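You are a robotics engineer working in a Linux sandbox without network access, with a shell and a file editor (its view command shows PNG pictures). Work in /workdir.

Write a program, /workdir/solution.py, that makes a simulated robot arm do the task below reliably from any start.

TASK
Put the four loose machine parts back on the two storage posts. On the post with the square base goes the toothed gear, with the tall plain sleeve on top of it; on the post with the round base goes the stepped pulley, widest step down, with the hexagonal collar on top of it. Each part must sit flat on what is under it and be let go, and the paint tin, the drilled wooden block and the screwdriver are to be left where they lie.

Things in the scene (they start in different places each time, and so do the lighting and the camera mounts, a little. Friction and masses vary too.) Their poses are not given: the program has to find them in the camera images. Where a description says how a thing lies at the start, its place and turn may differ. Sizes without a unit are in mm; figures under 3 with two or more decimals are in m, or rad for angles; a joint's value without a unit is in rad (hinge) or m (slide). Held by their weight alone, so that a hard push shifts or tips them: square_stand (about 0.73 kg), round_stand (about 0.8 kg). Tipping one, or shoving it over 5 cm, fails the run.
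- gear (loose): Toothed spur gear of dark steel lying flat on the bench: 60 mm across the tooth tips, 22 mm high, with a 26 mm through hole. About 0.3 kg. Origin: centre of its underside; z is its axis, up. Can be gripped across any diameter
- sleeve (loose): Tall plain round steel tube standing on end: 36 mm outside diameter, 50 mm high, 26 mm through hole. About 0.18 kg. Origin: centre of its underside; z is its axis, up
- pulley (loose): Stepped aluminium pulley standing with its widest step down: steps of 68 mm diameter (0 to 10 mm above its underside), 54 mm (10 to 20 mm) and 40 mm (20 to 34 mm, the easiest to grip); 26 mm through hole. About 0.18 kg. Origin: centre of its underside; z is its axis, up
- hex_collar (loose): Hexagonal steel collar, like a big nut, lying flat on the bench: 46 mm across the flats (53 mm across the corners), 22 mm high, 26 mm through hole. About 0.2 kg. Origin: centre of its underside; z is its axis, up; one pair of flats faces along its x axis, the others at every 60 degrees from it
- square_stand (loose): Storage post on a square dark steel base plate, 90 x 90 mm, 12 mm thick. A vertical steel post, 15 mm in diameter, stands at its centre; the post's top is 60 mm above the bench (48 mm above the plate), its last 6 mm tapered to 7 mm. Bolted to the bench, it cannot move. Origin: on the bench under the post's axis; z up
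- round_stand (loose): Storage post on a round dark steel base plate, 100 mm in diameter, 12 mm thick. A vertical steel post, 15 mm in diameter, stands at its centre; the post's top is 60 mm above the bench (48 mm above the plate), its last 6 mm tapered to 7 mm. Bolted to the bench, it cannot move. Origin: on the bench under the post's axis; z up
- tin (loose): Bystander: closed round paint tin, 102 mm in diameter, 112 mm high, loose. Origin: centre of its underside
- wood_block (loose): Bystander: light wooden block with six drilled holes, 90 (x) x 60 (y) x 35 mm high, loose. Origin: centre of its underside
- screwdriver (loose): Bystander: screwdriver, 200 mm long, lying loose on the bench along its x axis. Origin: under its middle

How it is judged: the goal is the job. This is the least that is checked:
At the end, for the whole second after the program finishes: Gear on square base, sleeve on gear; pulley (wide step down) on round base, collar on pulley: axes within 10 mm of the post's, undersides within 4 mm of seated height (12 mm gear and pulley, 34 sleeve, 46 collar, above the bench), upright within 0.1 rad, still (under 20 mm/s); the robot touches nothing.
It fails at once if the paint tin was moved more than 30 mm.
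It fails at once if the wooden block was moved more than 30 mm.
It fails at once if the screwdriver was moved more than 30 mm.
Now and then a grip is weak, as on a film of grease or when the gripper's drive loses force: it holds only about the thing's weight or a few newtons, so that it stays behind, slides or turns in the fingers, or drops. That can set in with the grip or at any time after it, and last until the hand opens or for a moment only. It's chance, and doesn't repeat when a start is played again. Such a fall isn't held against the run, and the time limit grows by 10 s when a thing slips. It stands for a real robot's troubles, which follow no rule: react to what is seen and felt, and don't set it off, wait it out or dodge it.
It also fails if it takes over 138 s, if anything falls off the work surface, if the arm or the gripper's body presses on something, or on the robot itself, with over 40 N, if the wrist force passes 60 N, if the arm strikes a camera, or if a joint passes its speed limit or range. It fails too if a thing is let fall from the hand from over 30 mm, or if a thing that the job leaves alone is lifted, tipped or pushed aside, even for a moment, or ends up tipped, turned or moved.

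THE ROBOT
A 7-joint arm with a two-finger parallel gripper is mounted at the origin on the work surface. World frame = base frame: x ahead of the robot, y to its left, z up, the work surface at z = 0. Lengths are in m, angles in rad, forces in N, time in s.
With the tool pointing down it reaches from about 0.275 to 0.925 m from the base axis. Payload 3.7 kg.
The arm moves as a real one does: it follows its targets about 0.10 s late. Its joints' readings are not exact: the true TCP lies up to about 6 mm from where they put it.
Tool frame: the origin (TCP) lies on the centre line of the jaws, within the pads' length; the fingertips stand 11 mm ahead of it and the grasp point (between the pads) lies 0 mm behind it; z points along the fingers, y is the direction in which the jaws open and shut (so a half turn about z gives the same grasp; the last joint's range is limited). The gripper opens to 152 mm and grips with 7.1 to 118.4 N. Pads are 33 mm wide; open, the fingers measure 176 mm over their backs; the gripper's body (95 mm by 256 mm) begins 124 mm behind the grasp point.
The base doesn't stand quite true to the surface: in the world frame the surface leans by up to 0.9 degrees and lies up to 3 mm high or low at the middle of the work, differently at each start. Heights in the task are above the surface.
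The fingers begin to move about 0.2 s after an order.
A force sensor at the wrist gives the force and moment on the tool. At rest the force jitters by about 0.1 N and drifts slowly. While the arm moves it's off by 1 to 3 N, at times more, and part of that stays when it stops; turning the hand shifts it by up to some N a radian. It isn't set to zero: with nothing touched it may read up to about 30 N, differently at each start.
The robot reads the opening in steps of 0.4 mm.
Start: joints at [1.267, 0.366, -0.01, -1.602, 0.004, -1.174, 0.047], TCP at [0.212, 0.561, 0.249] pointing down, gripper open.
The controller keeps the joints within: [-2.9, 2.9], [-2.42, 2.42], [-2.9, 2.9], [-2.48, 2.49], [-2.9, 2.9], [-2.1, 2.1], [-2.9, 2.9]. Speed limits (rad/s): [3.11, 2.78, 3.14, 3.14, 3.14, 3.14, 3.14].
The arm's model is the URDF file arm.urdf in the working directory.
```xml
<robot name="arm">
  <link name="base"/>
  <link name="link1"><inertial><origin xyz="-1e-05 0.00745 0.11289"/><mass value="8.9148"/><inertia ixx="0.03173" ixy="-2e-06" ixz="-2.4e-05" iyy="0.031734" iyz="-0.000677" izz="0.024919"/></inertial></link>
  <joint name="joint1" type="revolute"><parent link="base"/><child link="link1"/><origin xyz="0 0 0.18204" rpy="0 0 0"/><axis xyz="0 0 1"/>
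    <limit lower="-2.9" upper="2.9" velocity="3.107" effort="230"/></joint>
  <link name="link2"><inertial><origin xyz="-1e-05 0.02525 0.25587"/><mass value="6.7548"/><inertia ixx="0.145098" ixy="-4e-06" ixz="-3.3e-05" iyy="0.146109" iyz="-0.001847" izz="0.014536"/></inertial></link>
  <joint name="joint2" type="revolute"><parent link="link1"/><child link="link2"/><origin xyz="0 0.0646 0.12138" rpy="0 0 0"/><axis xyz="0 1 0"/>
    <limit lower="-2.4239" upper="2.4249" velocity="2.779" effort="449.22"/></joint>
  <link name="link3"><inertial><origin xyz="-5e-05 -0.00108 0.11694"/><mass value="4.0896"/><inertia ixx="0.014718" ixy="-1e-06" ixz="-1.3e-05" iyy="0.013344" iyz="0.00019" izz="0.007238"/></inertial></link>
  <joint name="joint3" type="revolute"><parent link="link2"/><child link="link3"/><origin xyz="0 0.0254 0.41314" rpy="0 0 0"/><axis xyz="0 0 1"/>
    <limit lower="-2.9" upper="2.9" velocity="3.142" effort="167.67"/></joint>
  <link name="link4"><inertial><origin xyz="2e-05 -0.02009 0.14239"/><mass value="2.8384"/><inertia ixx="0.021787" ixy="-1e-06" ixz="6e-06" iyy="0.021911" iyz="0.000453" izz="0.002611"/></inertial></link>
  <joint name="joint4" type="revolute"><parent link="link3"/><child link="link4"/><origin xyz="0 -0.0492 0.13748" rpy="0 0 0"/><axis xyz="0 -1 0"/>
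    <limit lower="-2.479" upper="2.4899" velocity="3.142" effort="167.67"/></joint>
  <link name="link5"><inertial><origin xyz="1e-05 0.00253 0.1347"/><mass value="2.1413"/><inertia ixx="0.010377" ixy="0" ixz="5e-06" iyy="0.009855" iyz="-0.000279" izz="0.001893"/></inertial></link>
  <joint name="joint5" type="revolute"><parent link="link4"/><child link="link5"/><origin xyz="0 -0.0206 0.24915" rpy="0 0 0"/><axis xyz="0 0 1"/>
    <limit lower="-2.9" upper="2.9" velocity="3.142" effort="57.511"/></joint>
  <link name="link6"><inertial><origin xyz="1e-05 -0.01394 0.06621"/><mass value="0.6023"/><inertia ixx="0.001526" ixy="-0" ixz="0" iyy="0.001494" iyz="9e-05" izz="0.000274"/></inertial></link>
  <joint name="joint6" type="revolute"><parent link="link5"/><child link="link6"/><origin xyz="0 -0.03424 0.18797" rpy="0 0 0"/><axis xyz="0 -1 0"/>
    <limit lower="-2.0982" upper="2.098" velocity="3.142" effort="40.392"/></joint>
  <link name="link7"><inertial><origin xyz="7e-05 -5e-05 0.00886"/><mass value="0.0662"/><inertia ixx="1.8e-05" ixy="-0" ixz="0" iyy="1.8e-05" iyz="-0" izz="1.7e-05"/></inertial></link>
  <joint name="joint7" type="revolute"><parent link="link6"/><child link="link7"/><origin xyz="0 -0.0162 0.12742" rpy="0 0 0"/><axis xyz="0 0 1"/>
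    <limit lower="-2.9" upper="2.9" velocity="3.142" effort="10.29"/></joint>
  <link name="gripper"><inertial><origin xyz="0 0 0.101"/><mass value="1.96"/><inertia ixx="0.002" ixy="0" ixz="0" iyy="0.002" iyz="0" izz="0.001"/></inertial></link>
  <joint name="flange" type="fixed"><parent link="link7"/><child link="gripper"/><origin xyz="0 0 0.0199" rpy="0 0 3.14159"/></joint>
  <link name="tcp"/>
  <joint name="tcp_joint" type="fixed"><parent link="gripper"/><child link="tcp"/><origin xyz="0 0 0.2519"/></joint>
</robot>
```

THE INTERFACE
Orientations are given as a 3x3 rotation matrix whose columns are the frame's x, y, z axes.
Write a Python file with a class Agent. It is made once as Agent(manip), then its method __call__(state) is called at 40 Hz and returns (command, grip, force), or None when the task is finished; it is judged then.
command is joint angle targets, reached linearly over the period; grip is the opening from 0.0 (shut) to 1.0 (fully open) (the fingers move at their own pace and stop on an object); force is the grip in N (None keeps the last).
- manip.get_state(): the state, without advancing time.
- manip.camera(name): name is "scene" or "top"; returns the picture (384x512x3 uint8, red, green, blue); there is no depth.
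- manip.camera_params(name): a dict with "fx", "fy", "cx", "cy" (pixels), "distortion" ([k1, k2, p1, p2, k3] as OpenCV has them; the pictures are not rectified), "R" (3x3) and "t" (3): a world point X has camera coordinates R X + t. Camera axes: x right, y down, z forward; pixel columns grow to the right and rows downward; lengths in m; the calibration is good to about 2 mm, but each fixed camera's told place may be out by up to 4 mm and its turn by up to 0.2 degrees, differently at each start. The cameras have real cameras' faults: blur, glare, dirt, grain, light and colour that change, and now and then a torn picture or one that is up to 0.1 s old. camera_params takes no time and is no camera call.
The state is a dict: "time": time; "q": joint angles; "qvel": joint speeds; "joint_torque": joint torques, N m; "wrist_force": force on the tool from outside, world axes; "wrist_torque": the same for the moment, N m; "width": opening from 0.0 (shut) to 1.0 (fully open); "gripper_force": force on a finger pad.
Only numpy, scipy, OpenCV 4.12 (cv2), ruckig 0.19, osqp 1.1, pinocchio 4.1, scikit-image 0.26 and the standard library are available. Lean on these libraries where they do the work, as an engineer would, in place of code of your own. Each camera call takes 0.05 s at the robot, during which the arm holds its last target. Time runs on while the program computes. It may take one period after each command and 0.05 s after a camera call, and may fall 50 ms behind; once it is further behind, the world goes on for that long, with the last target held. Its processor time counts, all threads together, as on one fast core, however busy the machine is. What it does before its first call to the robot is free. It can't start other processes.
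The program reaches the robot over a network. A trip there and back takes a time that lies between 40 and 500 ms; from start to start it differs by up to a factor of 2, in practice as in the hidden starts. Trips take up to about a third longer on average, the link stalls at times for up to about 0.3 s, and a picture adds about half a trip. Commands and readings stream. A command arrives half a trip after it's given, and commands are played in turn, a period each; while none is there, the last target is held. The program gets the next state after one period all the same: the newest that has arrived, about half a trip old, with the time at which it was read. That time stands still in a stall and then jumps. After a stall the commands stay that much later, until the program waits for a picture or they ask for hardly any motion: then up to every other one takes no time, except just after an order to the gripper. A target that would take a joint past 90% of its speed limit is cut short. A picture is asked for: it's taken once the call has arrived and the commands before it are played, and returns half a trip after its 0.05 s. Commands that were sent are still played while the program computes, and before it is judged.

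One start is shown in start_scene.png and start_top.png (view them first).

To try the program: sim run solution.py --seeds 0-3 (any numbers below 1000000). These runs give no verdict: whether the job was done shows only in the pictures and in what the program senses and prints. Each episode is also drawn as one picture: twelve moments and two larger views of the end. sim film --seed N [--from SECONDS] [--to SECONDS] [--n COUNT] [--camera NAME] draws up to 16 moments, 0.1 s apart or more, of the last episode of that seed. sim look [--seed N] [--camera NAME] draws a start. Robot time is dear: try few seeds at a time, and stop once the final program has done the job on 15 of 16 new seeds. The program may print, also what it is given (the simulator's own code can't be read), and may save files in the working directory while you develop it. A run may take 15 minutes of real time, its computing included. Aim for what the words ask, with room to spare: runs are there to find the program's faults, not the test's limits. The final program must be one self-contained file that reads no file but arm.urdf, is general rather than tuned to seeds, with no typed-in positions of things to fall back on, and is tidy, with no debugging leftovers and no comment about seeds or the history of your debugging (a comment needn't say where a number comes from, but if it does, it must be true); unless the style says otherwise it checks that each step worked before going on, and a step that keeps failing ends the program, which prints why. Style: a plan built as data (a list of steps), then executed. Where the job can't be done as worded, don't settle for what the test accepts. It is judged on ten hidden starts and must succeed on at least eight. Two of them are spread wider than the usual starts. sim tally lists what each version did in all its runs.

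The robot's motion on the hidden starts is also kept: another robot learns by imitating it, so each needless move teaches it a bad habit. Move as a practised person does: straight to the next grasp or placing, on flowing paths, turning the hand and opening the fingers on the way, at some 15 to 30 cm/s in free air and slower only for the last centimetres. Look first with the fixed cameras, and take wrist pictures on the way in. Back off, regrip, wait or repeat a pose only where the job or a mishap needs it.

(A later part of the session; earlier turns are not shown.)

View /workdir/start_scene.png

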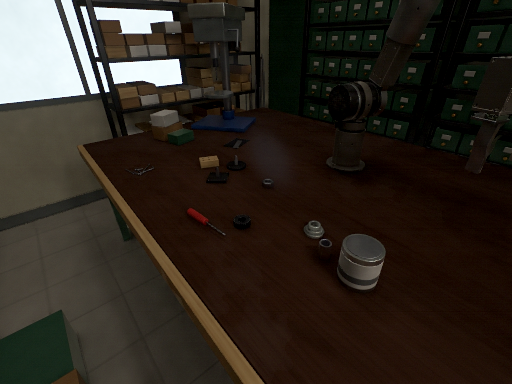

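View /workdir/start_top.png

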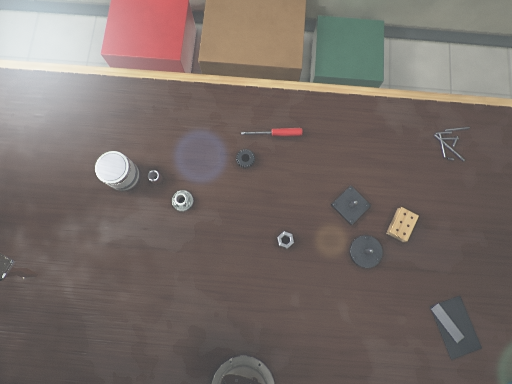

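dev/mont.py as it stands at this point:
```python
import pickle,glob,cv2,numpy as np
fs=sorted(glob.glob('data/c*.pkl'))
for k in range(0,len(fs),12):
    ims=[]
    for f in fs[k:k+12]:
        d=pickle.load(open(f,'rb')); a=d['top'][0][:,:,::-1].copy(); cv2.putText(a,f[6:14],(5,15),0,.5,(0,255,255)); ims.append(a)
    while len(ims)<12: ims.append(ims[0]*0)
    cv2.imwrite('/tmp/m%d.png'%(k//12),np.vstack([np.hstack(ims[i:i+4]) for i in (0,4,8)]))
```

```bash
cd /workdir; cat > dev/vis.py <<'E'
import itertools
from dataclasses import dataclass, field, replace

import cv2
import numpy as np
from scipy import fft
from scipy.spatial.transform import Rotation

cv2.setNumThreads(1)
UP = np.array([0.0, 0.0, 1.0])
HOLE = 0.013


def ngon(radius, n=24):
    """Regular polygon with one flat facing +x; radius is measured to the flats."""
    a = (np.arange(n) + 0.5) * 2 * np.pi / n
    return np.c_[np.cos(a), np.sin(a)] * radius / np.cos(np.pi / n)


def box(length, width, x=0.0):
    return ngon(0.5, 4) * (length, width) + (x, 0)


def turn(yaw):
    c, s = np.cos(yaw), np.sin(yaw)
    return np.array([[c, -s, 0], [s, c, 0], [0, 0, 1]])


@dataclass
class Shape:
    """layers: prisms (outline, z0, z1) from the bottom up.
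    rims: (outline, z, brighter, contrast, greyer), the weights of what is expected inside an edge.
    period: the turn after which it looks the same, 0 if round."""
    layers: list
    rims: list
    period: float = 0.0
    bored: bool = False


POST = [(ngon(0.0075), 0.012, 0.054), (ngon(0.005), 0.054, 0.060)]
POST_TIP = (ngon(0.005), 0.058, 0.4, 0, 0)
SHAPES = {
    "gear": Shape([(ngon(0.029), 0, 0.022)],
                  [(ngon(0.029), 0.022, 0, 0.5, 1), (ngon(HOLE), 0.022, -1, 0, 0)], bored=True),
    "sleeve": Shape([(ngon(0.018), 0, 0.050)],
                    [(ngon(0.019), 0.050, 1, 0, 0.3), (ngon(0.012), 0.050, -1, 0, 0)], bored=True),
    "pulley": Shape([(ngon(0.034), 0, 0.010), (ngon(0.027), 0.010, 0.020), (ngon(0.020), 0.020, 0.034)],
                    [(ngon(0.034), 0.012, 1, 0, 1), (ngon(HOLE), 0.035, -1, 0, 0)], bored=True),
    "hex_collar": Shape([(ngon(0.023, 6), 0, 0.022)],
                        [(ngon(0.023, 6), 0.022, 1, 0, 0.7), (ngon(HOLE), 0.022, -1, 0, 0)], np.pi / 3, True),
    "square_stand": Shape([(ngon(0.045, 4), 0, 0.012)] + POST,
                          [(ngon(0.045, 4), 0.012, 0, 0.7, 1), POST_TIP], np.pi / 2),
    "round_stand": Shape([(ngon(0.050), 0, 0.012)] + POST, [(ngon(0.050), 0.012, 0, 0.7, 1), POST_TIP]),
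    "tin": Shape([(ngon(0.051), 0, 0.112)], [(ngon(0.051), 0.112, 1, 0, 1)]),
    "wood_block": Shape([(box(0.090, 0.060), 0, 0.035)], [(box(0.090, 0.060), 0.035, 1, 0, 0)], np.pi),
    "screwdriver": Shape([(box(0.100, 0.007, 0.050), 0.009, 0.016), (box(0.100, 0.026, -0.050), 0.004, 0.020)],
                         [(box(0.100, 0.026, -0.050), 0.012, 0, 0, -1), (box(0.100, 0.008, 0.050), 0.012, 0, 0, 0.5)],
                         2 * np.pi),
}

CELL, GRID_ORIGIN, GRID = 0.003, np.array([0.15, -0.675]), (256, 450)


def rim_filters(shape):
    """For each trial turn of a shape, the spectra of its filled rims."""
    out = []
    for yaw in np.arange(0, shape.period - 1e-6, np.pi / 12) if shape.period else [0.0]:
        spectra = []
        for outline, *_ in shape.rims:
            pts = outline @ turn(yaw)[:2, :2].T / CELL
            mask = np.zeros(GRID, np.float32)
            mask[:81, :81] = paint([pts[:, ::-1] + 40], (81, 81))[0]
            mask = np.roll(mask, (-40, -40), (0, 1)) / cv2.arcLength(pts.astype(np.float32), True)
            spectra.append(fft.rfft2(mask).conj())
        out.append((yaw, spectra))
    return out


def paint(polygons, size, fine=4):
    """Per-pixel coverage of convex polygons, each painted over the ones before it."""
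    labels = np.zeros((size[1] * fine, size[0] * fine), np.uint8)
    for k, pts in enumerate(polygons):
        hull = cv2.convexHull((((pts + 0.5) * fine - 0.5) * 16).round().astype(np.int32))
        cv2.fillConvexPoly(labels, hull, k + 1, cv2.LINE_8, 4)
    return np.array([cv2.resize(cv2.compare(labels, k + 1, cv2.CMP_EQ), size, interpolation=cv2.INTER_AREA)
                     for k in range(len(polygons))], np.float32) / 255


class View:
    def __init__(self, params, frames):
        K = np.array([[params["fx"], 0, params["cx"]], [0, params["fy"], params["cy"]], [0, 0, 1]])
        self.P = K @ np.c_[params["R"], params["t"]]
        self.eye = -params["R"].T @ params["t"]
        self.rgb = cv2.undistort(np.mean(frames, 0, dtype=np.float32), K, np.asarray(params["distortion"]))
        r, g, b = cv2.split(self.rgb + 20)
        self.features = cv2.merge([np.log(r + g + b), cv2.GaussianBlur(np.log(r / np.sqrt(g * b)), (0, 0), 0.8)])
        self.spectra = {}

    def project(self, points):
        u = points @ self.P[:, :3].T + self.P[:, 3]
        return u[..., :2] / u[..., 2:]

    def edges(self, z):
        if z not in self.spectra:
            to_pixel = self.P @ np.array([[0, CELL, GRID_ORIGIN[0]], [CELL, 0, GRID_ORIGIN[1]], [0, 0, z], [0, 0, 1]])
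            plan = cv2.warpPerspective(self.features, to_pixel, GRID[::-1], None,
                                       cv2.INTER_LINEAR | cv2.WARP_INVERSE_MAP, cv2.BORDER_REPLICATE)
            gx, gy = cv2.Sobel(plan, -1, 0, 1), cv2.Sobel(plan, -1, 1, 0)
            size = cv2.magnitude(gx, gy)
            size = cv2.magnitude(size, 1.5 * cv2.blur(size, (37, 37))) + 1e-3
            outflow = (cv2.Sobel(gx / size, -1, 0, 1) + cv2.Sobel(gy / size, -1, 1, 0)) / 8
            self.spectra[z] = fft.rfft2(-outflow[..., 0]), fft.rfft2(outflow[..., 1])
        return self.spectra[z]

    def rim_scores(self, shape, filters):
        maps = []
        for _, spectra in filters:
            signed, unsigned = 0, 0
            for (_, z, brighter, contrast, greyer), mask in zip(shape.rims, spectra):
                light, grey = self.edges(z)
                signed = signed + mask * (brighter * light + greyer * grey)
                if contrast:
                    unsigned = unsigned + contrast * np.abs(fft.irfft2(mask * light, GRID))
            maps.append(fft.irfft2(signed, GRID) + unsigned)
        return np.array(maps) / sum(np.abs(rim[2:]).sum() for rim in shape.rims)

    def faces(self, shape, pose):
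        x, y, yaw = pose
        R, origin = turn(yaw), np.array([x, y, 0])
        ring = lambda outline, z: self.project(outline @ R[:, :2].T + origin + z * UP)
        out = []
        for outline, z0, z1 in shape.layers:
            top = ring(outline, z1)
            out += [np.r_[ring(outline, z0), top], top]
        if shape.bored:
            out.append(ring(ngon(HOLE), z1))
        return out

    def fit(self, shape, pose, steps=(0.003, 0.0015, 0.001)):
        pose = np.array(pose, float)
        pts = np.concatenate(self.faces(shape, pose))
        lo = np.floor(pts.min(0)).astype(int) - 6
        hi = np.ceil(pts.max(0)).astype(int) + 7
        if lo.min() < 0 or (hi > self.rgb.shape[1::-1]).any():
            return pose, 0.0
        size = tuple(hi - lo)
        cover = paint([f - lo for f in self.faces(shape, pose)], size).sum(0)
        near = cv2.dilate(cover, cv2.getStructuringElement(cv2.MORPH_ELLIPSE, (9, 9))) > 0.5
        pixels = self.rgb[lo[1]:hi[1], lo[0]:hi[0]][near].astype(float)
        v, u = np.nonzero(near)
        ground = np.c_[np.ones(len(u)), u - u.mean(), v - v.mean()]

        def misfit(basis):
            coef = np.linalg.solve(basis.T @ basis + 1e-3 * np.eye(basis.shape[1]), basis.T @ pixels)
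            rest = pixels - basis @ coef
            return np.linalg.slogdet(rest.T @ rest / len(rest) + np.eye(3))[1]

        def cost(p):
            masks = [cv2.GaussianBlur(m, (5, 5), 0.6)[near] for m in paint([f - lo for f in self.faces(shape, p)], size)]
            return misfit(np.c_[np.transpose(masks), ground])

        reach = np.abs(shape.layers[0][0]).max()
        for step in steps:
            for d in np.diag([step, step, step / reach])[:3 if shape.period else 2]:
                a, b, c = cost(pose - d), cost(pose), cost(pose + d)
                pose += d * np.clip((a - c) / max(2 * (a - 2 * b + c), 1e-9), -1.2, 1.2)
        return pose, misfit(ground) - cost(pose)
E
cat > dev/t1.py <<'E'
import sys; sys.path.insert(0,'dev')
from vis import *
import pickle,glob,time
F={n:rim_filters(s) for n,s in SHAPES.items()}
res={}
for f in sorted(glob.glob('data/c*.pkl')):
    d=pickle.load(open(f,'rb')); t0=time.process_time()
    V=[View(d['p_'+c],d[c]) for c in('top','scene')]
    out='';tf=0;res[f]={}
    for n,s in SHAPES.items():
        a,b=[v.rim_scores(s,F[n]) for v in V]
        S=a.max(0)+.6*cv2.dilate(b.max(0),np.ones((7,7)))
        out+='\n  %-12s'%n; res[f][n]=[]
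        for k in range(2):
            i,j=np.unravel_index(S.argmax(),S.shape); sc=S[i,j]; cv2.circle(S,(int(j),int(i)),12,0,-1)
            p=[*(GRID_ORIGIN+CELL*np.array([i,j])),F[n][a[:,i,j].argmax()][0]]
            t1=time.process_time()
            p1,g1=V[0].fit(s,p); p2,g2=V[1].fit(s,p,(.005,.003,.002)); tf+=time.process_time()-t1
            res[f][n].append((sc,p1,g1,p2,g2))
            out+=' | %.2f g %.2f %.2f  (%4.0f %4.0f) d %5.1f %5.1f %4.0f'%(sc,g1,g2,*(p1[:2]*1e3),*((p2-p1)[:2]*1e3),np.degrees(p2[2]-p1[2]))
    print(f,time.process_time()-t0,tf,out)
pickle.dump(res,open('/tmp/res.pkl','wb'))
E
OMP_NUM_THREADS=1 OPENBLAS_NUM_THREADS=1 python3 dev/t1.py
```

```text
data/c00470969.pkl 4.237326530000001 2.3930315189999987 
  gear         | 1.16 g 4.04 4.62  ( 435   -8) d   3.7   5.5    0 | 1.12 g 2.77 2.74  ( 636 -185) d   1.4   2.8    0
  sleeve       | 1.21 g 4.32 3.90  ( 642  175) d   0.0   0.5    0 | 0.68 g 1.42 0.56  ( 705   69) d  -3.4  -5.4    0
  pulley       | 1.14 g 4.37 3.10  ( 710   70) d  -0.3   0.8    0 | 0.66 g 4.21 3.23  ( 434   -8) d  -0.5   0.5    0
  hex_collar   | 1.30 g 4.58 4.52  ( 637 -186) d   1.0   4.4    0 | 0.89 g 2.33 2.79  ( 436   -7) d   4.4   5.7    1
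  square_stand | 1.04 g 4.34 4.29  ( 490 -311) d   3.6   9.9   -1 | 0.84 g 1.48 1.28  ( 448  311) d   3.5   2.8   16
  round_stand  | 1.10 g 3.58 1.51  ( 448  310) d   4.1   4.2    0 | 0.87 g 1.68 2.91  ( 491 -311) d   3.0   8.6    0
  tin          | 1.27 g 3.13 1.27  ( 608  425) d  -7.8  -4.9    0 | 0.49 g 0.16 0.35  ( 164  -49) d  17.2  -3.8    0
  wood_block   | 0.92 g 2.89 2.64  ( 533 -492) d  -0.3   8.6   -6 | 0.69 g 0.22 0.00  ( 906  452) d   6.3   6.6    1
  screwdriver  | 0.92 g 4.88 3.54  ( 829   37) d  -1.7   1.8   -0 | 0.83 g 3.69 2.63  ( 819  -62) d   1.8   4.8    0
data/c00501886.pkl 3.350248114 2.371575780000004 
  gear         | 1.21 g 2.62 2.78  ( 499   93) d   3.2   2.2    0 | 1.13 g 4.29 4.85  ( 604  200) d   2.6   1.6    0
  sleeve       | 1.05 g 3.80 3.68  ( 568 -212) d  -0.5  -2.1    0 | 0.69 g 1.29 1.12  ( 674 -225) d   6.7  -0.1    0
  pulley       | 1.24 g 4.16 3.62  ( 679 -229) d  -0.8  -2.7    0 | 0.58 g 3.95 2.95  ( 603  199) d   3.4   1.9    0
  hex_collar   | 1.39 g 4.54 4.48  ( 499   93) d   3.3   2.5    2 | 0.98 g 2.91 2.33  ( 605  201) d   3.3   2.3    5
  square_stand | 1.01 g 3.82 3.26  ( 396  372) d   9.3   4.9   -1 | 0.89 g 1.97 3.09  ( 569  -42) d   2.0   0.8   14
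  round_stand  | 1.18 g 4.30 4.96  ( 569  -42) d   0.9   0.4    0 | 0.90 g 1.80 1.87  ( 396  373) d  11.8   6.2    0
  tin          | 1.30 g 3.71 1.17  ( 627  434) d   3.5   2.9    0 | 0.45 g 0.74 0.83  ( 251 -544) d   1.4  -7.5    0
  wood_block   | 1.04 g 2.67 3.48  ( 507 -410) d  -4.3  -5.5   -1 | 0.58 g 0.02 0.23  ( 281  -88) d -17.1   9.1  -21
  screwdriver  | 1.28 g 5.16 3.28  ( 817  -77) d  -3.8 -10.5    1 | 0.93 g 3.55 2.31  ( 793 -174) d  -0.4  -4.9    0
data/c00529532.pkl 2.5269380040000016 1.9911438020000016 
  gear         | 1.23 g 3.94 4.47  ( 506  259) d  -5.0  -2.7    0 | 1.17 g 2.24 3.33  ( 447   57) d  -2.1  -3.4    0
  sleeve       | 1.15 g 3.77 1.38  ( 525 -195) d  -1.0   0.1    0 | 0.67 g 1.27 0.92  ( 667  -93) d   6.4   7.0    0
  pulley       | 1.25 g 4.51 4.73  ( 671  -94) d  -2.4  -3.0    0 | 0.63 g 4.45 3.08  ( 505  257) d  -3.0  -1.5    0
  hex_collar   | 1.38 g 4.14 5.43  ( 448   57) d  -2.2  -1.7    4 | 1.13 g 3.14 2.45  ( 507  260) d  -4.0  -2.4   32
  square_stand | 0.98 g 4.38 2.55  ( 442 -342) d   0.2   2.2    1 | 0.88 g 1.85 2.39  ( 642  158) d  -2.2  -3.3    5
  round_stand  | 1.08 g 4.08 4.92  ( 643  157) d  -3.7  -3.7    0 | 0.91 g 1.64 1.76  ( 442 -343) d  -0.6   1.6    0
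  tin          | 1.41 g 3.75 1.47  ( 630  485) d  -4.2  -2.4    0 | 0.45 g 0.25 0.32  ( 723 -419) d  -7.6   8.3    0
  wood_block   | 1.22 g 2.71 3.48  ( 545 -456) d  -2.1   1.6    1 | 0.71 g 0.37 0.36  ( 169  -64) d  -9.1   9.3  -14
  screwdriver  | 0.90 g 3.23 2.80  ( 801 -126) d   0.5   0.4   -0 | 0.88 g 4.18 3.46  ( 770  -31) d  -2.2  -0.5    3
data/c00789609.pkl 2.3596524690000003 1.9009909869999984 
  gear         | 1.16 g 4.10 4.15  ( 631  -30) d  -5.8   1.8    0 | 1.16 g 1.96 3.72  ( 436 -323) d  -4.8  -2.8    0
  sleeve       | 1.20 g 3.74 2.78  ( 581  202) d  -3.7   4.9    0 | 0.64 g 1.36 0.49  ( 663  237) d  -5.1  -4.7    0
  pulley       | 1.26 g 4.43 4.20  ( 668  239) d  -3.1   5.0    0 | 0.62 g 3.33 3.35  ( 435 -322) d  -0.3   5.8    0
  hex_collar   | 1.30 g 2.91 5.02  ( 436 -325) d  -7.0  -1.0   -0 | 0.96 g 2.42 2.78  ( 632  -30) d  -6.2   3.4    7
  square_stand | 1.09 g 4.43 5.01  ( 490  -14) d  -5.5   3.7   -0 | 0.85 g 1.86 2.50  ( 602 -159) d  -4.9   2.3   -6
  round_stand  | 1.07 g 4.55 3.92  ( 602 -160) d  -6.8   0.9    0 | 0.91 g 1.68 2.76  ( 490  -13) d  -5.7   2.8    0
  tin          | 1.41 g 4.01 1.85  ( 592  480) d   3.1   8.6    0 | 0.49 g 0.36 0.50  ( 394 -329) d   1.2 -18.6    0
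  wood_block   | 1.16 g 2.73 3.50  ( 500 -425) d  -9.1  -3.3    0 | 0.66 g 0.40 0.37  ( 217 -352) d -12.8   4.6    0
  screwdriver  | 1.34 g 5.58 3.78  ( 770  -10) d  -3.2   5.8    1 | 0.98 g 3.69 2.62  ( 767 -110) d  -3.8   4.1   -2
data/c00996701.pkl 2.524477475000001 1.9353467610000052 
  gear         | 1.12 g 3.22 1.68  ( 650 -272) d -10.6  -5.9    0 | 1.08 g 3.13 1.84  ( 563  261) d -11.1  -7.9    0
  sleeve       | 1.14 g 4.74 1.53  ( 495 -238) d  -9.2  -6.7    0 | 0.68 g 1.78 1.15  ( 643 -267) d   2.5  -5.8    0
  pulley       | 1.19 g 4.01 2.14  ( 451  330) d -13.4  -5.6    0 | 0.73 g 3.06 1.94  ( 564  260) d  -9.3  -4.5    0
  hex_collar   | 1.24 g 4.44 1.90  ( 651 -274) d  -9.2  -4.4    6 | 0.80 g 1.47 1.40  ( 564  262) d -12.5  -8.2  -15
  square_stand | 1.00 g 4.59 2.68  ( 594 -103) d -11.5  -7.6    0 | 0.84 g 1.73 1.90  ( 504   72) d -10.9  -7.2  -16
  round_stand  | 1.16 g 3.53 2.72  ( 504   72) d -12.2  -8.0    0 | 0.89 g 1.62 1.77  ( 594 -103) d  -9.3  -3.2    0
  tin          | 1.12 g 2.45 0.47  ( 625  500) d   7.6   2.0    0 | 0.62 g 0.80 0.40  ( 608  468) d  -2.8   5.7    0
  wood_block   | 1.16 g 2.98 2.96  ( 544 -510) d  -8.8  -0.5   -1 | 0.68 g 0.87 0.27  ( 825 -101) d   2.5  13.5   -4
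  screwdriver  | 1.13 g 6.28 2.42  ( 809  -55) d  -6.8  -6.2    1 | 0.92 g 4.46 2.26  ( 814 -155) d  -6.3  -3.1   -0
data/c01041458.pkl 3.2709929980000005 2.354291468999996 
  gear         | 1.14 g 4.19 4.73  ( 644  126) d   2.6   4.5    0 | 1.09 g 2.62 2.96  ( 363 -283) d  10.2  11.2    0
  sleeve       | 1.09 g 3.64 3.61  ( 467  -20) d   7.0   9.4    0 | 0.68 g 1.23 0.84  ( 550 -160) d   6.5  11.3    0
  pulley       | 1.22 g 4.61 4.02  ( 553 -162) d   4.3   7.0    0 | 0.57 g 4.16 2.58  ( 363 -282) d   2.9   2.0    0
  hex_collar   | 1.25 g 4.54 3.82  ( 363 -284) d  10.1  12.7    5 | 0.86 g 1.04 1.13  ( 556 -164) d   0.9   6.5  -26
  square_stand | 1.09 g 4.58 2.67  ( 389  307) d   7.7   6.9    2 | 0.90 g 2.02 2.59  ( 691   25) d   2.3   4.7   23
  round_stand  | 1.07 g 4.31 4.87  ( 692   25) d   2.7   5.6    0 | 0.86 g 1.91 2.11  ( 388  308) d   6.3   4.4    0
  tin          | 1.31 g 3.23 0.94  ( 525  451) d -12.0   0.4    0 | 0.51 g 0.75 0.44  ( 517  427) d   5.4 -18.6    0
  wood_block   | 1.25 g 2.86 3.41  ( 577 -425) d   5.0  11.5   -0 | 0.63 g 0.14 0.70  ( 175  405) d  -9.5  -5.9  -17
  screwdriver  | 1.32 g 5.95 3.78  ( 816   36) d   1.6   4.9    1 | 0.98 g 4.11 2.71  ( 819  -64) d   3.1   7.5    0
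data/c01185513.pkl 2.423133086 1.895285973 
  gear         | 1.24 g 3.92 4.80  ( 407 -346) d  -5.2  -4.2    0 | 1.23 g 2.49 3.02  ( 564  225) d   1.9   2.1    0
  sleeve       | 1.12 g 3.47 2.92  ( 404  253) d   4.6   2.8    0 | 0.68 g 1.80 1.04  ( 559  221) d  -0.6  -0.8    0
  pulley       | 1.25 g 3.88 3.65  ( 618  -71) d  -1.1  -1.1    0 | 0.61 g 3.26 3.17  ( 406 -346) d   5.1  10.3    0
  hex_collar   | 1.41 g 4.12 4.10  ( 564  226) d   1.9   1.7    0 | 1.02 g 2.37 3.64  ( 406 -346) d  -3.5  -1.8   19
  square_stand | 1.06 g 4.40 4.82  ( 645 -300) d  -6.6  -6.0   -1 | 0.86 g 1.82 3.29  ( 446 -135) d  -1.2   1.0  -24
  round_stand  | 1.21 g 4.20 5.04  ( 446 -135) d  -1.7  -0.4    0 | 0.93 g 1.76 3.00  ( 644 -299) d  -6.0  -5.3    0
  tin          | 1.08 g 3.14 1.70  ( 598  465) d   6.6   1.1    0 | 0.51 g 1.03 0.42  ( 581  433) d  10.2  11.1    0
  wood_block   | 1.24 g 2.56 2.84  ( 520 -449) d  -8.6  -6.7   -0 | 0.73 g 0.56 0.21  ( 906 -136) d  10.2  18.6   -1
  screwdriver  | 1.32 g 5.83 3.25  ( 780   19) d  -0.6  -4.6   -0 | 0.91 g 3.83 2.74  ( 784  -81) d  -2.1  -3.2   -2
data/c01221780.pkl 2.7131565319999993 2.0097678290000083 
  gear         | 1.13 g 3.80 4.31  ( 550  280) d   1.8   0.0    0 | 1.12 g 2.72 2.19  ( 524 -187) d   9.6  12.8    0
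  sleeve       | 1.20 g 4.20 3.66  ( 447   87) d   6.4   4.8    0 | 0.67 g 1.94 1.25  ( 522 -183) d  12.3   8.5    0
  pulley       | 1.28 g 4.39 3.25  ( 675   72) d   5.2   4.9    0 | 0.63 g 4.32 2.21  ( 524 -186) d   5.6   3.9    0
  hex_collar   | 1.27 g 4.79 3.48  ( 526 -187) d   8.3  11.0   15 | 1.00 g 2.68 2.20  ( 551  281) d   1.6  -0.3  -12
  square_stand | 0.87 g 1.85 2.37  ( 665  269) d   3.7   0.9  -10 | 0.85 g 4.63 3.17  ( 568 -318) d   7.8  11.8   -1
  round_stand  | 1.24 g 4.47 4.49  ( 665  270) d   2.4   0.1    0 | 0.78 g 1.96 2.29  ( 569 -318) d   6.4  11.8    0
  tin          | 1.35 g 4.04 2.15  ( 556  419) d   1.5  -0.2    0 | 0.46 g 0.80 0.17  ( 838  371) d   6.0 -14.0    0
  wood_block   | 0.97 g 2.47 1.94  ( 552 -448) d   7.5  12.9   -5 | 0.69 g 0.42 1.19  ( 560 -404) d   8.0 -10.4    7
  screwdriver  | 0.89 g 2.70 2.19  ( 744 -158) d   4.4   6.1   -2 | 0.74 g 4.14 3.53  ( 782  -66) d   0.3   3.2    3
data/c01241264.pkl 2.414370526999999 2.003428409999991 
  gear         | 1.14 g 2.34 2.51  ( 491 -230) d   2.4  -2.4    0 | 1.04 g 2.52 3.60  ( 480  105) d   0.0  -3.0    0
  sleeve       | 1.06 g 3.02 2.67  ( 575 -291) d   2.7  -1.0    0 | 0.67 g 2.10 1.23  ( 488 -225) d  10.9   0.9    0
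  pulley       | 1.24 g 3.62 3.04  ( 625  223) d   4.4   0.6    0 | 0.54 g 3.47 2.56  ( 490 -229) d   9.3   6.3    0
  hex_collar   | 1.31 g 4.22 3.20  ( 491 -231) d   1.9  -0.8   -4 | 0.78 g 1.13 1.20  ( 629  226) d  -0.5   1.2    3
  square_stand | 0.99 g 2.92 4.04  ( 385  216) d  -0.6  -3.1    1 | 0.85 g 1.67 2.74  ( 523  -76) d   2.7   1.2   12
  round_stand  | 1.00 g 3.10 3.82  ( 523  -76) d   1.9  -1.7    0 | 0.91 g 1.59 2.55  ( 384  217) d   0.9  -2.8    0
  tin          | 1.31 g 2.37 2.06  ( 616  478) d   4.9   2.3    0 | 0.54 g 0.50 0.28  ( 601  450) d  10.7 -17.8    0
  wood_block   | 1.10 g 2.45 1.49  ( 583 -449) d  -0.3  -1.1    1 | 0.55 g 0.26 0.27  ( 908  346) d   9.0   4.7   -9
  screwdriver  | 0.92 g 3.15 2.56  ( 769  -88) d   6.8   1.0   -2 | 0.81 g 2.39 2.45  ( 782   11) d   5.3  -1.6    3
data/c01328321.pkl 4.281419134 2.8703646209999967 
  gear         | 1.19 g 2.21 3.06  ( 612  165) d  -6.5  -2.3    0 | 1.11 g 2.77 2.94  ( 555 -129) d  -4.2  -1.2    0
  sleeve       | 1.16 g 2.27 1.36  ( 551  346) d  -5.9  -3.2    0 | 0.70 g 1.97 1.38  ( 607  162) d   1.1   3.5    0
  pulley       | 1.17 g 3.66 4.29  ( 453  -38) d  -5.4  -1.3    0 | 0.62 g 3.66 3.65  ( 611  164) d   5.1   9.0    0
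  hex_collar   | 1.40 g 3.90 6.26  ( 612  165) d  -5.5  -1.2    3 | 0.85 g 1.67 3.02  ( 555 -129) d  -3.7  -0.1  -18
  square_stand | 0.98 g 3.17 4.52  ( 587  -19) d  -4.3   0.4   -0 | 0.88 g 1.92 2.99  ( 665 -224) d  -3.2   2.5    7
  round_stand  | 1.03 g 3.40 4.97  ( 665 -225) d  -3.3   1.3    0 | 0.85 g 1.56 2.47  ( 588  -18) d  -4.2   0.7    0
  tin          | 1.30 g 3.42 1.38  ( 644  455) d  -5.0  -2.5    0 | 0.52 g 1.80 1.18  ( 641 -208) d   3.8 -14.3    0
  wood_block   | 1.19 g 2.34 3.85  ( 547 -417) d  -4.4  -0.6    2 | 0.60 g 0.31 1.46  ( 467  -27) d   3.6  15.3    8
  screwdriver  | 1.32 g 4.22 4.22  ( 832  -19) d  -1.1   2.3    1 | 0.92 g 2.90 2.82  ( 857 -116) d  -1.8   7.1   -2
data/c01337902.pkl 3.4287647459999953 2.3593648630000246 
  gear         | 1.14 g 2.73 2.06  ( 598 -233) d   5.0   0.9    0 | 1.07 g 3.39 3.10  ( 533  303) d   6.2   1.3    0
  sleeve       | 1.18 g 4.08 2.66  ( 679   88) d   5.1   0.9    0 | 0.67 g 1.98 1.13  ( 594 -228) d  10.9   1.2    0
  pulley       | 0.95 g 3.99 2.44  ( 416 -140) d   4.6   1.1    0 | 0.64 g 4.03 2.58  ( 598 -232) d  11.4  11.0    0
  hex_collar   | 1.31 g 4.92 2.74  ( 600 -233) d   4.0   3.4    8 | 0.98 g 3.10 1.90  ( 534  304) d   7.5   1.0   -7
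  square_stand | 0.99 g 3.59 3.12  ( 651  237) d   5.7   1.5   -0 | 0.82 g 1.81 2.00  ( 449   -4) d   6.8   3.1   -9
  round_stand  | 1.03 g 3.72 2.94  ( 449   -5) d   6.5   2.7    0 | 0.85 g 1.69 1.65  ( 651  238) d   5.2   1.3    0
  tin          | 1.14 g 2.93 1.24  ( 541  451) d   8.8   0.5    0 | 0.38 g 0.21 0.19  ( 718  557) d  -1.1  14.0    0
  wood_block   | 0.94 g 2.71 2.36  ( 511 -460) d   0.8   1.4   -1 | 0.56 g 0.79 0.74  ( 544  467) d -12.8  -8.3   23
  screwdriver  | 0.88 g 3.10 2.10  ( 738 -101) d   1.5  -4.6   -1 | 0.79 g 3.62 2.61  ( 770   -6) d   6.0  -2.0   -3
data/c01466860.pkl 3.4398187460000003 2.0754014729999994 
  gear         | 1.16 g 3.82 4.61  ( 649   64) d   8.3  -5.6    0 | 1.11 g 2.70 2.71  ( 523 -301) d  13.0  -0.8    0
  sleeve       | 1.17 g 3.65 4.16  ( 595  180) d   6.0  -6.3    0 | 0.66 g 1.91 0.94  ( 520 -294) d  11.1  -4.6    0
  pulley       | 1.01 g 4.34 3.70  ( 426 -166) d  10.9  -2.3    0 | 0.59 g 3.94 2.51  ( 523 -300) d  10.3  -9.5    0
  hex_collar   | 1.24 g 4.64 4.64  ( 524 -302) d  13.0   1.6  -10 | 0.85 g 2.13 2.67  ( 650   65) d   7.0  -4.6   28
  square_stand | 1.01 g 4.06 4.74  ( 423   69) d   8.2  -4.5   -0 | 0.83 g 1.75 1.56  ( 512  276) d   9.6  -9.0  -13
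  round_stand  | 0.98 g 1.71 2.54  ( 423   69) d   8.6  -4.3    0 | 0.95 g 4.37 1.88  ( 512  276) d   4.8  -8.4    0
  tin          | 1.29 g 3.67 1.93  ( 597  423) d   5.7  -5.8    0 | 0.52 g 0.05 0.31  ( 158  124) d  18.6 -18.6    0
  wood_block   | 1.02 g 2.43 2.19  ( 558 -472) d  12.5   4.5    3 | 0.70 g 0.56 0.68  ( 199  -77) d -12.6  16.8   -2
  screwdriver  | 0.86 g 2.96 2.82  ( 827 -119) d  12.6  -1.6    1 | 0.80 g 4.24 3.31  ( 821  -19) d   9.5  -0.4    3
data/c01812165.pkl 4.253678835999999 2.5728712910000127 
  gear         | 1.12 g 3.40 3.23  ( 516 -366) d   5.4   0.5    0 | 1.09 g 2.66 2.48  ( 571   90) d   8.0   1.8    0
  sleeve       | 1.16 g 3.06 3.05  ( 636  204) d   8.9   3.2    0 | 0.66 g 2.06 0.79  ( 594  -95) d   8.1   1.8    0
  pulley       | 1.23 g 4.71 3.45  ( 598  -97) d   6.8   1.6    0 | 0.64 g 3.35 2.03  ( 569   89) d   0.7  -8.3    0
  hex_collar   | 1.18 g 4.08 3.48  ( 571   90) d   8.5   3.5    1 | 0.86 g 1.97 1.45  ( 601  -98) d   3.7   2.3   22
  square_stand | 1.03 g 3.63 4.97  ( 675 -211) d   6.3   1.9   -1 | 0.79 g 1.32 2.39  ( 516  258) d  11.8   6.8   12
  round_stand  | 0.99 g 2.24 4.61  ( 517  259) d  10.2   5.0    0 | 0.93 g 1.73 2.65  ( 675 -210) d   5.9   2.6    0
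  tin          | 0.61 g 0.16 0.76  ( 619  483) d   0.4   2.3    0 | 0.49 g 0.41 0.69  ( 542 -607) d  17.4  14.4    0
  wood_block   | 1.13 g 2.30 3.28  ( 478 -511) d   0.7   1.6   -6 | 0.71 g 0.26 0.19  ( 895  416) d   7.3  17.2    1
  screwdriver  | 0.95 g 2.98 3.33  ( 781  -64) d   8.7   5.7   -1 | 0.79 g 4.18 4.83  ( 750   32) d   7.2   1.7    2
data/c01904545.pkl 4.18882086 2.4939262749999997 
  gear         | 1.18 g 4.34 4.02  ( 643  237) d   1.4   8.1    0 | 1.18 g 2.54 2.92  ( 358  329) d   0.9   6.8    0
  sleeve       | 1.06 g 4.17 2.05  ( 489 -307) d   0.1   8.2    0 | 0.64 g 2.14 0.61  ( 357  322) d  -2.3   9.5    0
  pulley       | 1.16 g 3.00 3.62  ( 474   25) d   1.3   7.1    0 | 0.64 g 4.08 2.02  ( 358  328) d  -4.8   4.8    0
  hex_collar   | 1.36 g 4.96 4.05  ( 358  330) d   1.3   5.9    3 | 0.88 g 2.29 2.17  ( 644  238) d   0.3   4.9   -3
  square_stand | 0.99 g 4.76 5.17  ( 705   30) d   1.3   9.2   -0 | 0.89 g 1.86 2.72  ( 585 -202) d   0.0   9.9  -12
  round_stand  | 1.09 g 4.81 4.08  ( 585 -203) d  -1.3   9.4    0 | 0.88 g 1.96 2.26  ( 705   30) d   0.6   7.0    0
  tin          | 1.27 g 2.31 1.91  ( 613  437) d   7.0  10.2    0 | 0.58 g 0.05 0.36  ( 172  413) d   5.1  18.6    0
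  wood_block   | 1.10 g 2.54 2.25  ( 507 -506) d  -3.4   6.5    4 | 0.63 g 0.40 0.42  ( 908  -86) d   8.6   5.4   -6
  screwdriver  | 0.87 g 3.06 2.72  ( 751  -95) d   0.2   9.3   -3 | 0.73 g 0.30 0.27  ( 764  229) d   4.4  10.6    2
data/c02218787.pkl 2.119143215000001 1.6964858739999968 
  gear         | 1.21 g 3.75 2.79  ( 546  207) d  -1.6   1.7    0 | 1.15 g 2.76 2.56  ( 657 -277) d   5.0   6.3    0
  sleeve       | 1.16 g 3.36 2.11  ( 592  292) d  -2.1   2.1    0 | 0.64 g 1.84 1.27  ( 652 -272) d  10.7  10.2    0
  pulley       | 1.18 g 4.95 3.81  ( 661  -88) d   2.1   4.7    0 | 0.65 g 4.29 2.21  ( 656 -276) d   1.4  -5.7    0
  hex_collar   | 1.30 g 5.08 3.95  ( 658 -277) d   4.3   7.1    2 | 0.88 g 1.92 2.06  ( 547  208) d  -1.6   1.4   -8
  square_stand | 1.00 g 4.36 4.68  ( 550   -2) d   0.8   3.8    0 | 0.89 g 1.84 3.39  ( 531 -318) d   2.4   6.5  -15
  round_stand  | 1.14 g 4.64 4.29  ( 531 -319) d   2.4   5.6    0 | 0.87 g 1.50 2.61  ( 548   -2) d   1.3   3.8    0
  tin          | 1.41 g 3.30 1.86  ( 587  412) d  -1.3   2.8    0 | 0.46 g 0.74 0.60  ( 255 -550) d -13.1  -3.1    0
  wood_block   | 1.20 g 2.82 3.02  ( 538 -473) d   0.6   5.9   -3 | 0.61 g 0.05 0.25  ( 152  416) d   3.0  -5.4  -11
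  screwdriver  | 0.86 g 2.86 2.89  ( 745 -196) d   4.5   6.0   -2 | 0.73 g 3.26 3.27  ( 757  -98) d   3.3   3.1    3
data/c02404397.pkl 2.2913552380000013 1.8568360660000138 
  gear         | 1.12 g 4.10 5.22  ( 577   -7) d   3.8   3.4    0 | 1.09 g 2.88 3.52  ( 487 -216) d   2.7   1.7    0
  sleeve       | 1.27 g 4.25 3.78  ( 471  -81) d   3.8   3.8    0 | 0.63 g 1.71 1.24  ( 485 -211) d  10.0   8.3    0
  pulley       | 1.17 g 4.64 4.26  ( 649  274) d   6.5   5.7    0 | 0.65 g 4.44 2.69  ( 487 -215) d   0.2  -1.6    0
  hex_collar   | 1.27 g 5.14 4.38  ( 487 -217) d   1.5   1.5   -2 | 0.84 g 1.91 3.10  ( 578   -7) d   2.8   3.9  -11
  square_stand | 1.19 g 4.65 5.34  ( 367  257) d   4.8   2.8   -0 | 0.85 g 2.08 3.78  ( 611 -301) d   2.6   2.1   -8
  round_stand  | 1.09 g 5.47 5.38  ( 611 -301) d   1.9   1.0    0 | 0.92 g 1.99 3.13  ( 368  258) d   3.2   1.4    0
  tin          | 1.35 g 2.87 1.87  ( 621  468) d   8.8   5.1    0 | 0.58 g 0.56 0.36  ( 605  442) d -17.4   5.4    0
  wood_block   | 1.20 g 2.52 3.75  ( 489 -480) d   0.9   1.2   -0 | 0.66 g 0.34 0.41  ( 218  537) d   4.7  14.6  -24
  screwdriver  | 0.86 g 4.11 4.08  ( 790  -42) d   8.8   5.0   -2 | 0.83 g 3.52 2.98  ( 784 -142) d   4.3   6.4   -3
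data/c02897058.pkl 2.2484170520000006 1.8209846369999951 
  gear         | 1.10 g 2.80 4.92  ( 463  -31) d  -4.4   3.1    0 | 1.09 g 2.08 2.20  ( 640  253) d  -3.4   3.8    0
  sleeve       | 1.06 g 3.48 1.16  ( 586 -155) d  -3.7   5.3    0 | 0.64 g 1.59 0.95  ( 633  248) d   4.7   7.1    0
  pulley       | 1.17 g 3.73 2.82  ( 646   44) d  -1.6   6.2    0 | 0.57 g 2.86 1.89  ( 638  251) d -12.5  -0.8    0
  hex_collar   | 1.30 g 3.28 4.50  ( 640  253) d  -2.5   4.9    0 | 0.75 g 1.72 3.19  ( 464  -30) d  -4.1   3.1   -1
  square_stand | 0.94 g 2.62 2.31  ( 483 -261) d  -2.8   3.9   -1 | 0.83 g 1.54 1.94  ( 539  267) d  -1.1   5.3   -8
  round_stand  | 1.05 g 3.02 3.33  ( 538  267) d  -3.2   4.5    0 | 0.81 g 1.31 1.72  ( 485 -262) d  -3.1   8.9    0
  tin          | 1.29 g 2.03 0.96  ( 564  499) d  -3.1   2.0    0 | 0.51 g 0.93 0.00  ( 792  643) d  -0.5   2.3    0
  wood_block   | 1.03 g 1.81 2.87  ( 556 -463) d  -9.6   2.9   -4 | 0.59 g 0.52 0.81  ( 573  515) d  -5.6  -6.6  -24
  screwdriver  | 1.00 g 3.85 3.64  ( 773  -50) d  -0.8   9.3   -0 | 0.83 g 2.62 2.38  ( 769 -150) d  -3.1   8.7   -3
data/c03194458.pkl 3.750072670999998 2.720643733000003 
  gear         | 1.23 g 4.01 4.64  ( 539 -203) d   8.0  -0.3    0 | 1.16 g 2.43 2.32  ( 379  349) d   7.7  -2.0    0
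  sleeve       | 1.19 g 3.86 2.96  ( 539  298) d   8.8  -2.0    0 | 0.66 g 1.85 1.14  ( 379  343) d  10.1   3.3    0
  pulley       | 1.13 g 3.93 3.55  ( 539   -4) d   8.4  -0.1    0 | 0.66 g 3.64 3.23  ( 539 -203) d   5.4  -5.5    0
  hex_collar   | 1.33 g 5.05 3.89  ( 379  351) d   5.6  -4.4    1 | 0.87 g 2.09 3.06  ( 540 -204) d   7.3   1.8  -20
  square_stand | 1.05 g 4.13 4.75  ( 662 -164) d  10.9   3.3    0 | 0.86 g 1.57 2.75  ( 428   49) d   8.1  -1.8   -9
  round_stand  | 1.12 g 3.80 4.79  ( 427   48) d   8.3  -2.3    0 | 0.86 g 1.76 3.07  ( 663 -164) d   8.6   0.8    0
  tin          | 1.23 g 2.81 1.62  ( 605  454) d  12.0   1.3    0 | 0.56 g 0.81 0.35  ( 590  433) d -16.7   0.6    0
  wood_block   | 1.21 g 3.09 2.69  ( 526 -465) d   8.4   1.2    2 | 0.61 g 0.53 0.46  ( 234 -287) d  -7.6  13.7   14
  screwdriver  | 1.06 g 3.82 3.61  ( 805  -43) d  12.5   4.2   -1 | 0.86 g 2.94 2.59  ( 825 -141) d  13.7   5.8   -2
data/c03841446.pkl 3.9248192130000064 2.695649251000006 
  gear         | 1.18 g 2.64 3.62  ( 601   -0) d  -0.3  -4.2    0 | 1.16 g 3.76 4.48  ( 624  299) d  -1.2   0.1    0
  sleeve       | 1.12 g 3.68 1.61  ( 446  331) d  -6.3  -3.0    0 | 0.68 g 1.78 1.60  ( 596    0) d   8.3   1.3    0
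  pulley       | 1.25 g 4.47 4.02  ( 559  116) d  -1.4  -2.2    0 | 0.57 g 3.94 3.92  ( 600   -0) d   7.9   7.0    0
  hex_collar   | 1.37 g 4.28 5.39  ( 602   -0) d  -1.1  -3.7   -1 | 0.93 g 2.22 2.18  ( 625  300) d  -0.8   0.1    6
  square_stand | 1.10 g 5.08 5.72  ( 396 -311) d  -3.6  -9.1    1 | 0.90 g 2.14 3.25  ( 594 -175) d   2.0  -2.3  -12
  round_stand  | 1.06 g 4.95 5.22  ( 594 -175) d   1.1  -4.0    0 | 0.89 g 1.97 3.52  ( 396 -311) d  -3.2  -5.5    0
  tin          | 1.36 g 3.06 1.26  ( 596  405) d  -0.8   0.9    0 | 0.46 g 0.59 0.46  ( 583  385) d -18.6   5.4    0
  wood_block   | 1.21 g 2.81 3.87  ( 518 -437) d  -1.4  -8.6    1 | 0.65 g 0.24 0.31  ( 253 -283) d   4.3  17.3    2
  screwdriver  | 1.09 g 6.31 3.09  ( 789  -17) d   5.0   6.2    1 | 0.92 g 3.63 2.12  ( 769 -115) d   4.7   5.1   -2
data/c04292407.pkl 2.3821094190000025 1.9020425870000253 
  gear         | 1.14 g 3.21 2.71  ( 519  -34) d  -1.1   1.4    0 | 1.09 g 4.25 4.04  ( 597 -191) d   0.1   2.6    0
  sleeve       | 1.09 g 3.73 1.59  ( 623  194) d  -4.8  -1.4    0 | 0.62 g 2.15 1.15  ( 514  -34) d   6.1   4.8    0
  pulley       | 1.22 g 4.84 2.34  ( 610  109) d  -2.2  -0.5    0 | 0.59 g 4.47 2.88  ( 518  -34) d   6.2   9.0    0
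  hex_collar   | 1.32 g 4.55 3.79  ( 519  -34) d  -1.5   1.1    2 | 0.93 g 2.02 2.89  ( 597 -191) d   0.0   4.0  -19
  square_stand | 0.95 g 5.11 3.89  ( 484 -347) d   1.6   5.1   -2 | 0.94 g 1.86 2.41  ( 479  292) d  -3.4  -0.3  -15
  round_stand  | 1.20 g 4.93 4.49  ( 480  292) d  -4.8  -0.5    0 | 0.86 g 1.51 2.96  ( 483 -346) d   1.8   2.7    0
  tin          | 1.38 g 3.22 1.62  ( 566  482) d  -6.7  -1.4    0 | 0.60 g 0.84 0.63  ( 553  454) d   3.9   5.4    0
  wood_block   | 1.20 g 2.70 3.25  ( 505 -480) d   3.4  11.2   -1 | 0.77 g 0.48 0.00  ( 834  615) d   0.3   2.6    0
  screwdriver  | 1.38 g 6.34 3.67  ( 757 -126) d   1.1   2.4    1 | 1.00 g 4.44 3.15  ( 755 -226) d   1.9   3.2   -1
data/c04514409.pkl 4.5157980649999985 3.120084791999993 
  gear         | 1.07 g 3.27 3.63  ( 607 -321) d   2.8   9.2    0 | 1.06 g 2.62 2.15  ( 535  186) d   5.7  10.9    0
  sleeve       | 0.95 g 3.87 3.53  ( 390 -196) d   3.3   8.8    0 | 0.61 g 1.99 0.82  ( 532  183) d   5.2   9.3    0
  pulley       | 1.14 g 4.19 3.29  ( 466  250) d   5.4   9.8    0 | 0.58 g 4.08 1.80  ( 534  185) d  -5.5   0.3    0
  hex_collar   | 1.21 g 4.39 3.63  ( 535  187) d   4.0   8.8   -3 | 0.93 g 1.64 1.38  ( 468  254) d   3.6   4.4  -21
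  square_stand | 0.90 g 2.84 3.42  ( 709   82) d   4.3  10.3   -1 | 0.89 g 2.04 2.55  ( 431   39) d   1.7   7.2    4
  round_stand  | 1.03 g 3.64 4.19  ( 430   38) d   4.2   8.9    0 | 0.85 g 1.51 2.02  ( 710   83) d   2.4   7.2    0
  tin          | 1.30 g 3.72 1.73  ( 598  443) d   7.5  12.3    0 | 0.46 g 0.54 0.07  ( 839  360) d   9.7  -3.1    0
  wood_block   | 1.10 g 2.41 2.83  ( 530 -435) d  -1.2   8.1   -2 | 0.58 g 1.04 0.59  ( 634  472) d   5.9  -6.7   22
  screwdriver  | 1.01 g 3.39 3.80  ( 806   -9) d   5.3  11.3    2 | 0.89 g 2.80 2.90  ( 836 -104) d   5.8  10.8   -2
data/c05972540.pkl 3.4815280520000016 2.4950647370000354 
  gear         | 1.16 g 2.33 2.77  ( 686   78) d  -2.3   5.3    0 | 1.15 g 3.11 4.83  ( 505    2) d   0.7   8.9    0
  sleeve       | 1.14 g 2.28 2.78  ( 556  287) d  -3.2   2.3    0 | 0.65 g 1.14 0.98  ( 531 -261) d   6.0  11.7    0
  pulley       | 1.02 g 3.64 2.82  ( 534 -264) d   0.4  12.2    0 | 0.58 g 3.16 2.39  ( 683   77) d  -3.0   4.7    0
  hex_collar   | 1.38 g 3.66 4.52  ( 686   78) d  -2.8   6.8    3 | 0.84 g 1.17 1.41  ( 536 -267) d  -3.2  10.9    6
  square_stand | 0.95 g 3.20 4.90  ( 665  254) d  -5.1   2.4    1 | 0.71 g 1.67 2.75  ( 645 -195) d  -2.2  12.0   17
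  round_stand  | 0.90 g 1.49 2.07  ( 665  254) d  -5.5   0.8    0 | 0.87 g 3.21 4.14  ( 645 -194) d  -0.3  14.4    0
  tin          | 1.34 g 3.38 1.64  ( 570  420) d  -4.9   0.8    0 | 0.43 g 0.08 0.17  ( 173  557) d  -5.4  18.6    0
  wood_block   | 0.88 g 2.38 2.25  ( 536 -429) d  -0.3  14.7    6 | 0.56 g 0.05 0.78  ( 311  365) d   3.1   0.6    2
  screwdriver  | 1.34 g 4.23 3.95  ( 809  -55) d  -1.1   9.8    1 | 0.95 g 3.33 3.05  ( 808 -155) d  -0.7  10.7   -1
data/c06131387.pkl 4.153182654000005 2.881662975999987 
  gear         | 1.17 g 3.13 1.53  ( 507  380) d  -4.1  -5.8    0 | 1.02 g 2.56 1.83  ( 382 -277) d  10.4   1.6    0
  sleeve       | 1.08 g 4.18 0.90  ( 572   57) d   2.8   0.1    0 | 0.75 g 1.74 0.75  ( 382 -272) d  11.2   1.0    0
  pulley       | 1.23 g 4.14 3.43  ( 550  230) d  -0.7  -2.6    0 | 0.67 g 2.94 1.55  ( 506  378) d   4.6  -3.0    0
  hex_collar   | 1.12 g 4.60 2.06  ( 382 -279) d   9.1   2.0    2 | 0.99 g 1.98 1.30  ( 508  380) d  -2.7  -8.8  -21
  square_stand | 0.96 g 4.37 2.81  ( 595 -142) d   6.6  -0.1    0 | 0.84 g 1.72 1.60  ( 484    5) d   6.4   1.7  -10
  round_stand  | 0.98 g 3.67 1.89  ( 484    4) d   4.2  -0.5    0 | 0.90 g 1.87 1.68  ( 596 -142) d   9.2   6.5    0
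  tin          | 1.17 g 2.26 1.20  ( 607  491) d  -7.2  -4.8    0 | 0.48 g 0.44 0.06  ( 740 -324) d  10.6  11.9    0
  wood_block   | 1.12 g 2.31 2.99  ( 522 -478) d  10.4   4.0   -3 | 0.62 g 0.25 0.08  ( 818 -202) d  -0.7   5.8  -12
  screwdriver  | 1.36 g 6.50 2.86  ( 812   63) d   6.5   4.2    2 | 0.90 g 4.35 2.58  ( 809  -37) d   9.9   2.8    1
data/c09891682.pkl 3.4778167129999957 2.3904980180000024 
  gear         | 1.13 g 2.79 2.77  ( 649  -71) d  -4.4  -6.5    0 | 1.11 g 4.20 3.82  ( 671 -246) d  -6.4  -8.7    0
  sleeve       | 0.89 g 4.39 1.90  ( 340 -343) d  -8.5 -10.8    0 | 0.76 g 2.18 0.77  ( 449   16) d   3.2   2.1    0
  pulley       | 1.16 g 4.53 2.12  ( 450   15) d  -3.2  -4.5    0 | 0.65 g 3.70 2.85  ( 670 -246) d  -0.0   3.0    0
  hex_collar   | 1.33 g 4.51 3.84  ( 651  -70) d  -5.7  -6.3    4 | 0.92 g 2.24 2.29  ( 672 -246) d  -5.7  -5.9   32
  square_stand | 1.04 g 4.23 2.75  ( 432  344) d  -4.3  -5.9   -0 | 0.80 g 1.85 1.78  ( 701  149) d  -2.4  -2.3  -17
  round_stand  | 1.02 g 4.76 3.26  ( 701  147) d  -4.6  -4.6    0 | 0.84 g 1.57 1.68  ( 432  345) d  -5.1  -6.1    0
  tin          | 1.31 g 3.57 1.77  ( 631  479) d   1.0  -2.5    0 | 0.52 g 0.38 0.23  ( 370  428) d  16.7  10.0    0
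  wood_block   | 1.07 g 2.80 1.69  ( 509 -462) d -13.2  -8.9    1 | 0.67 g 0.43 0.49  ( 318  603) d   7.8  13.7   -0
  screwdriver  | 1.24 g 6.44 2.38  ( 807  -95) d  -4.0  -5.7    1 | 0.90 g 1.81 1.70  ( 799 -122) d  -2.0   5.4    1
```

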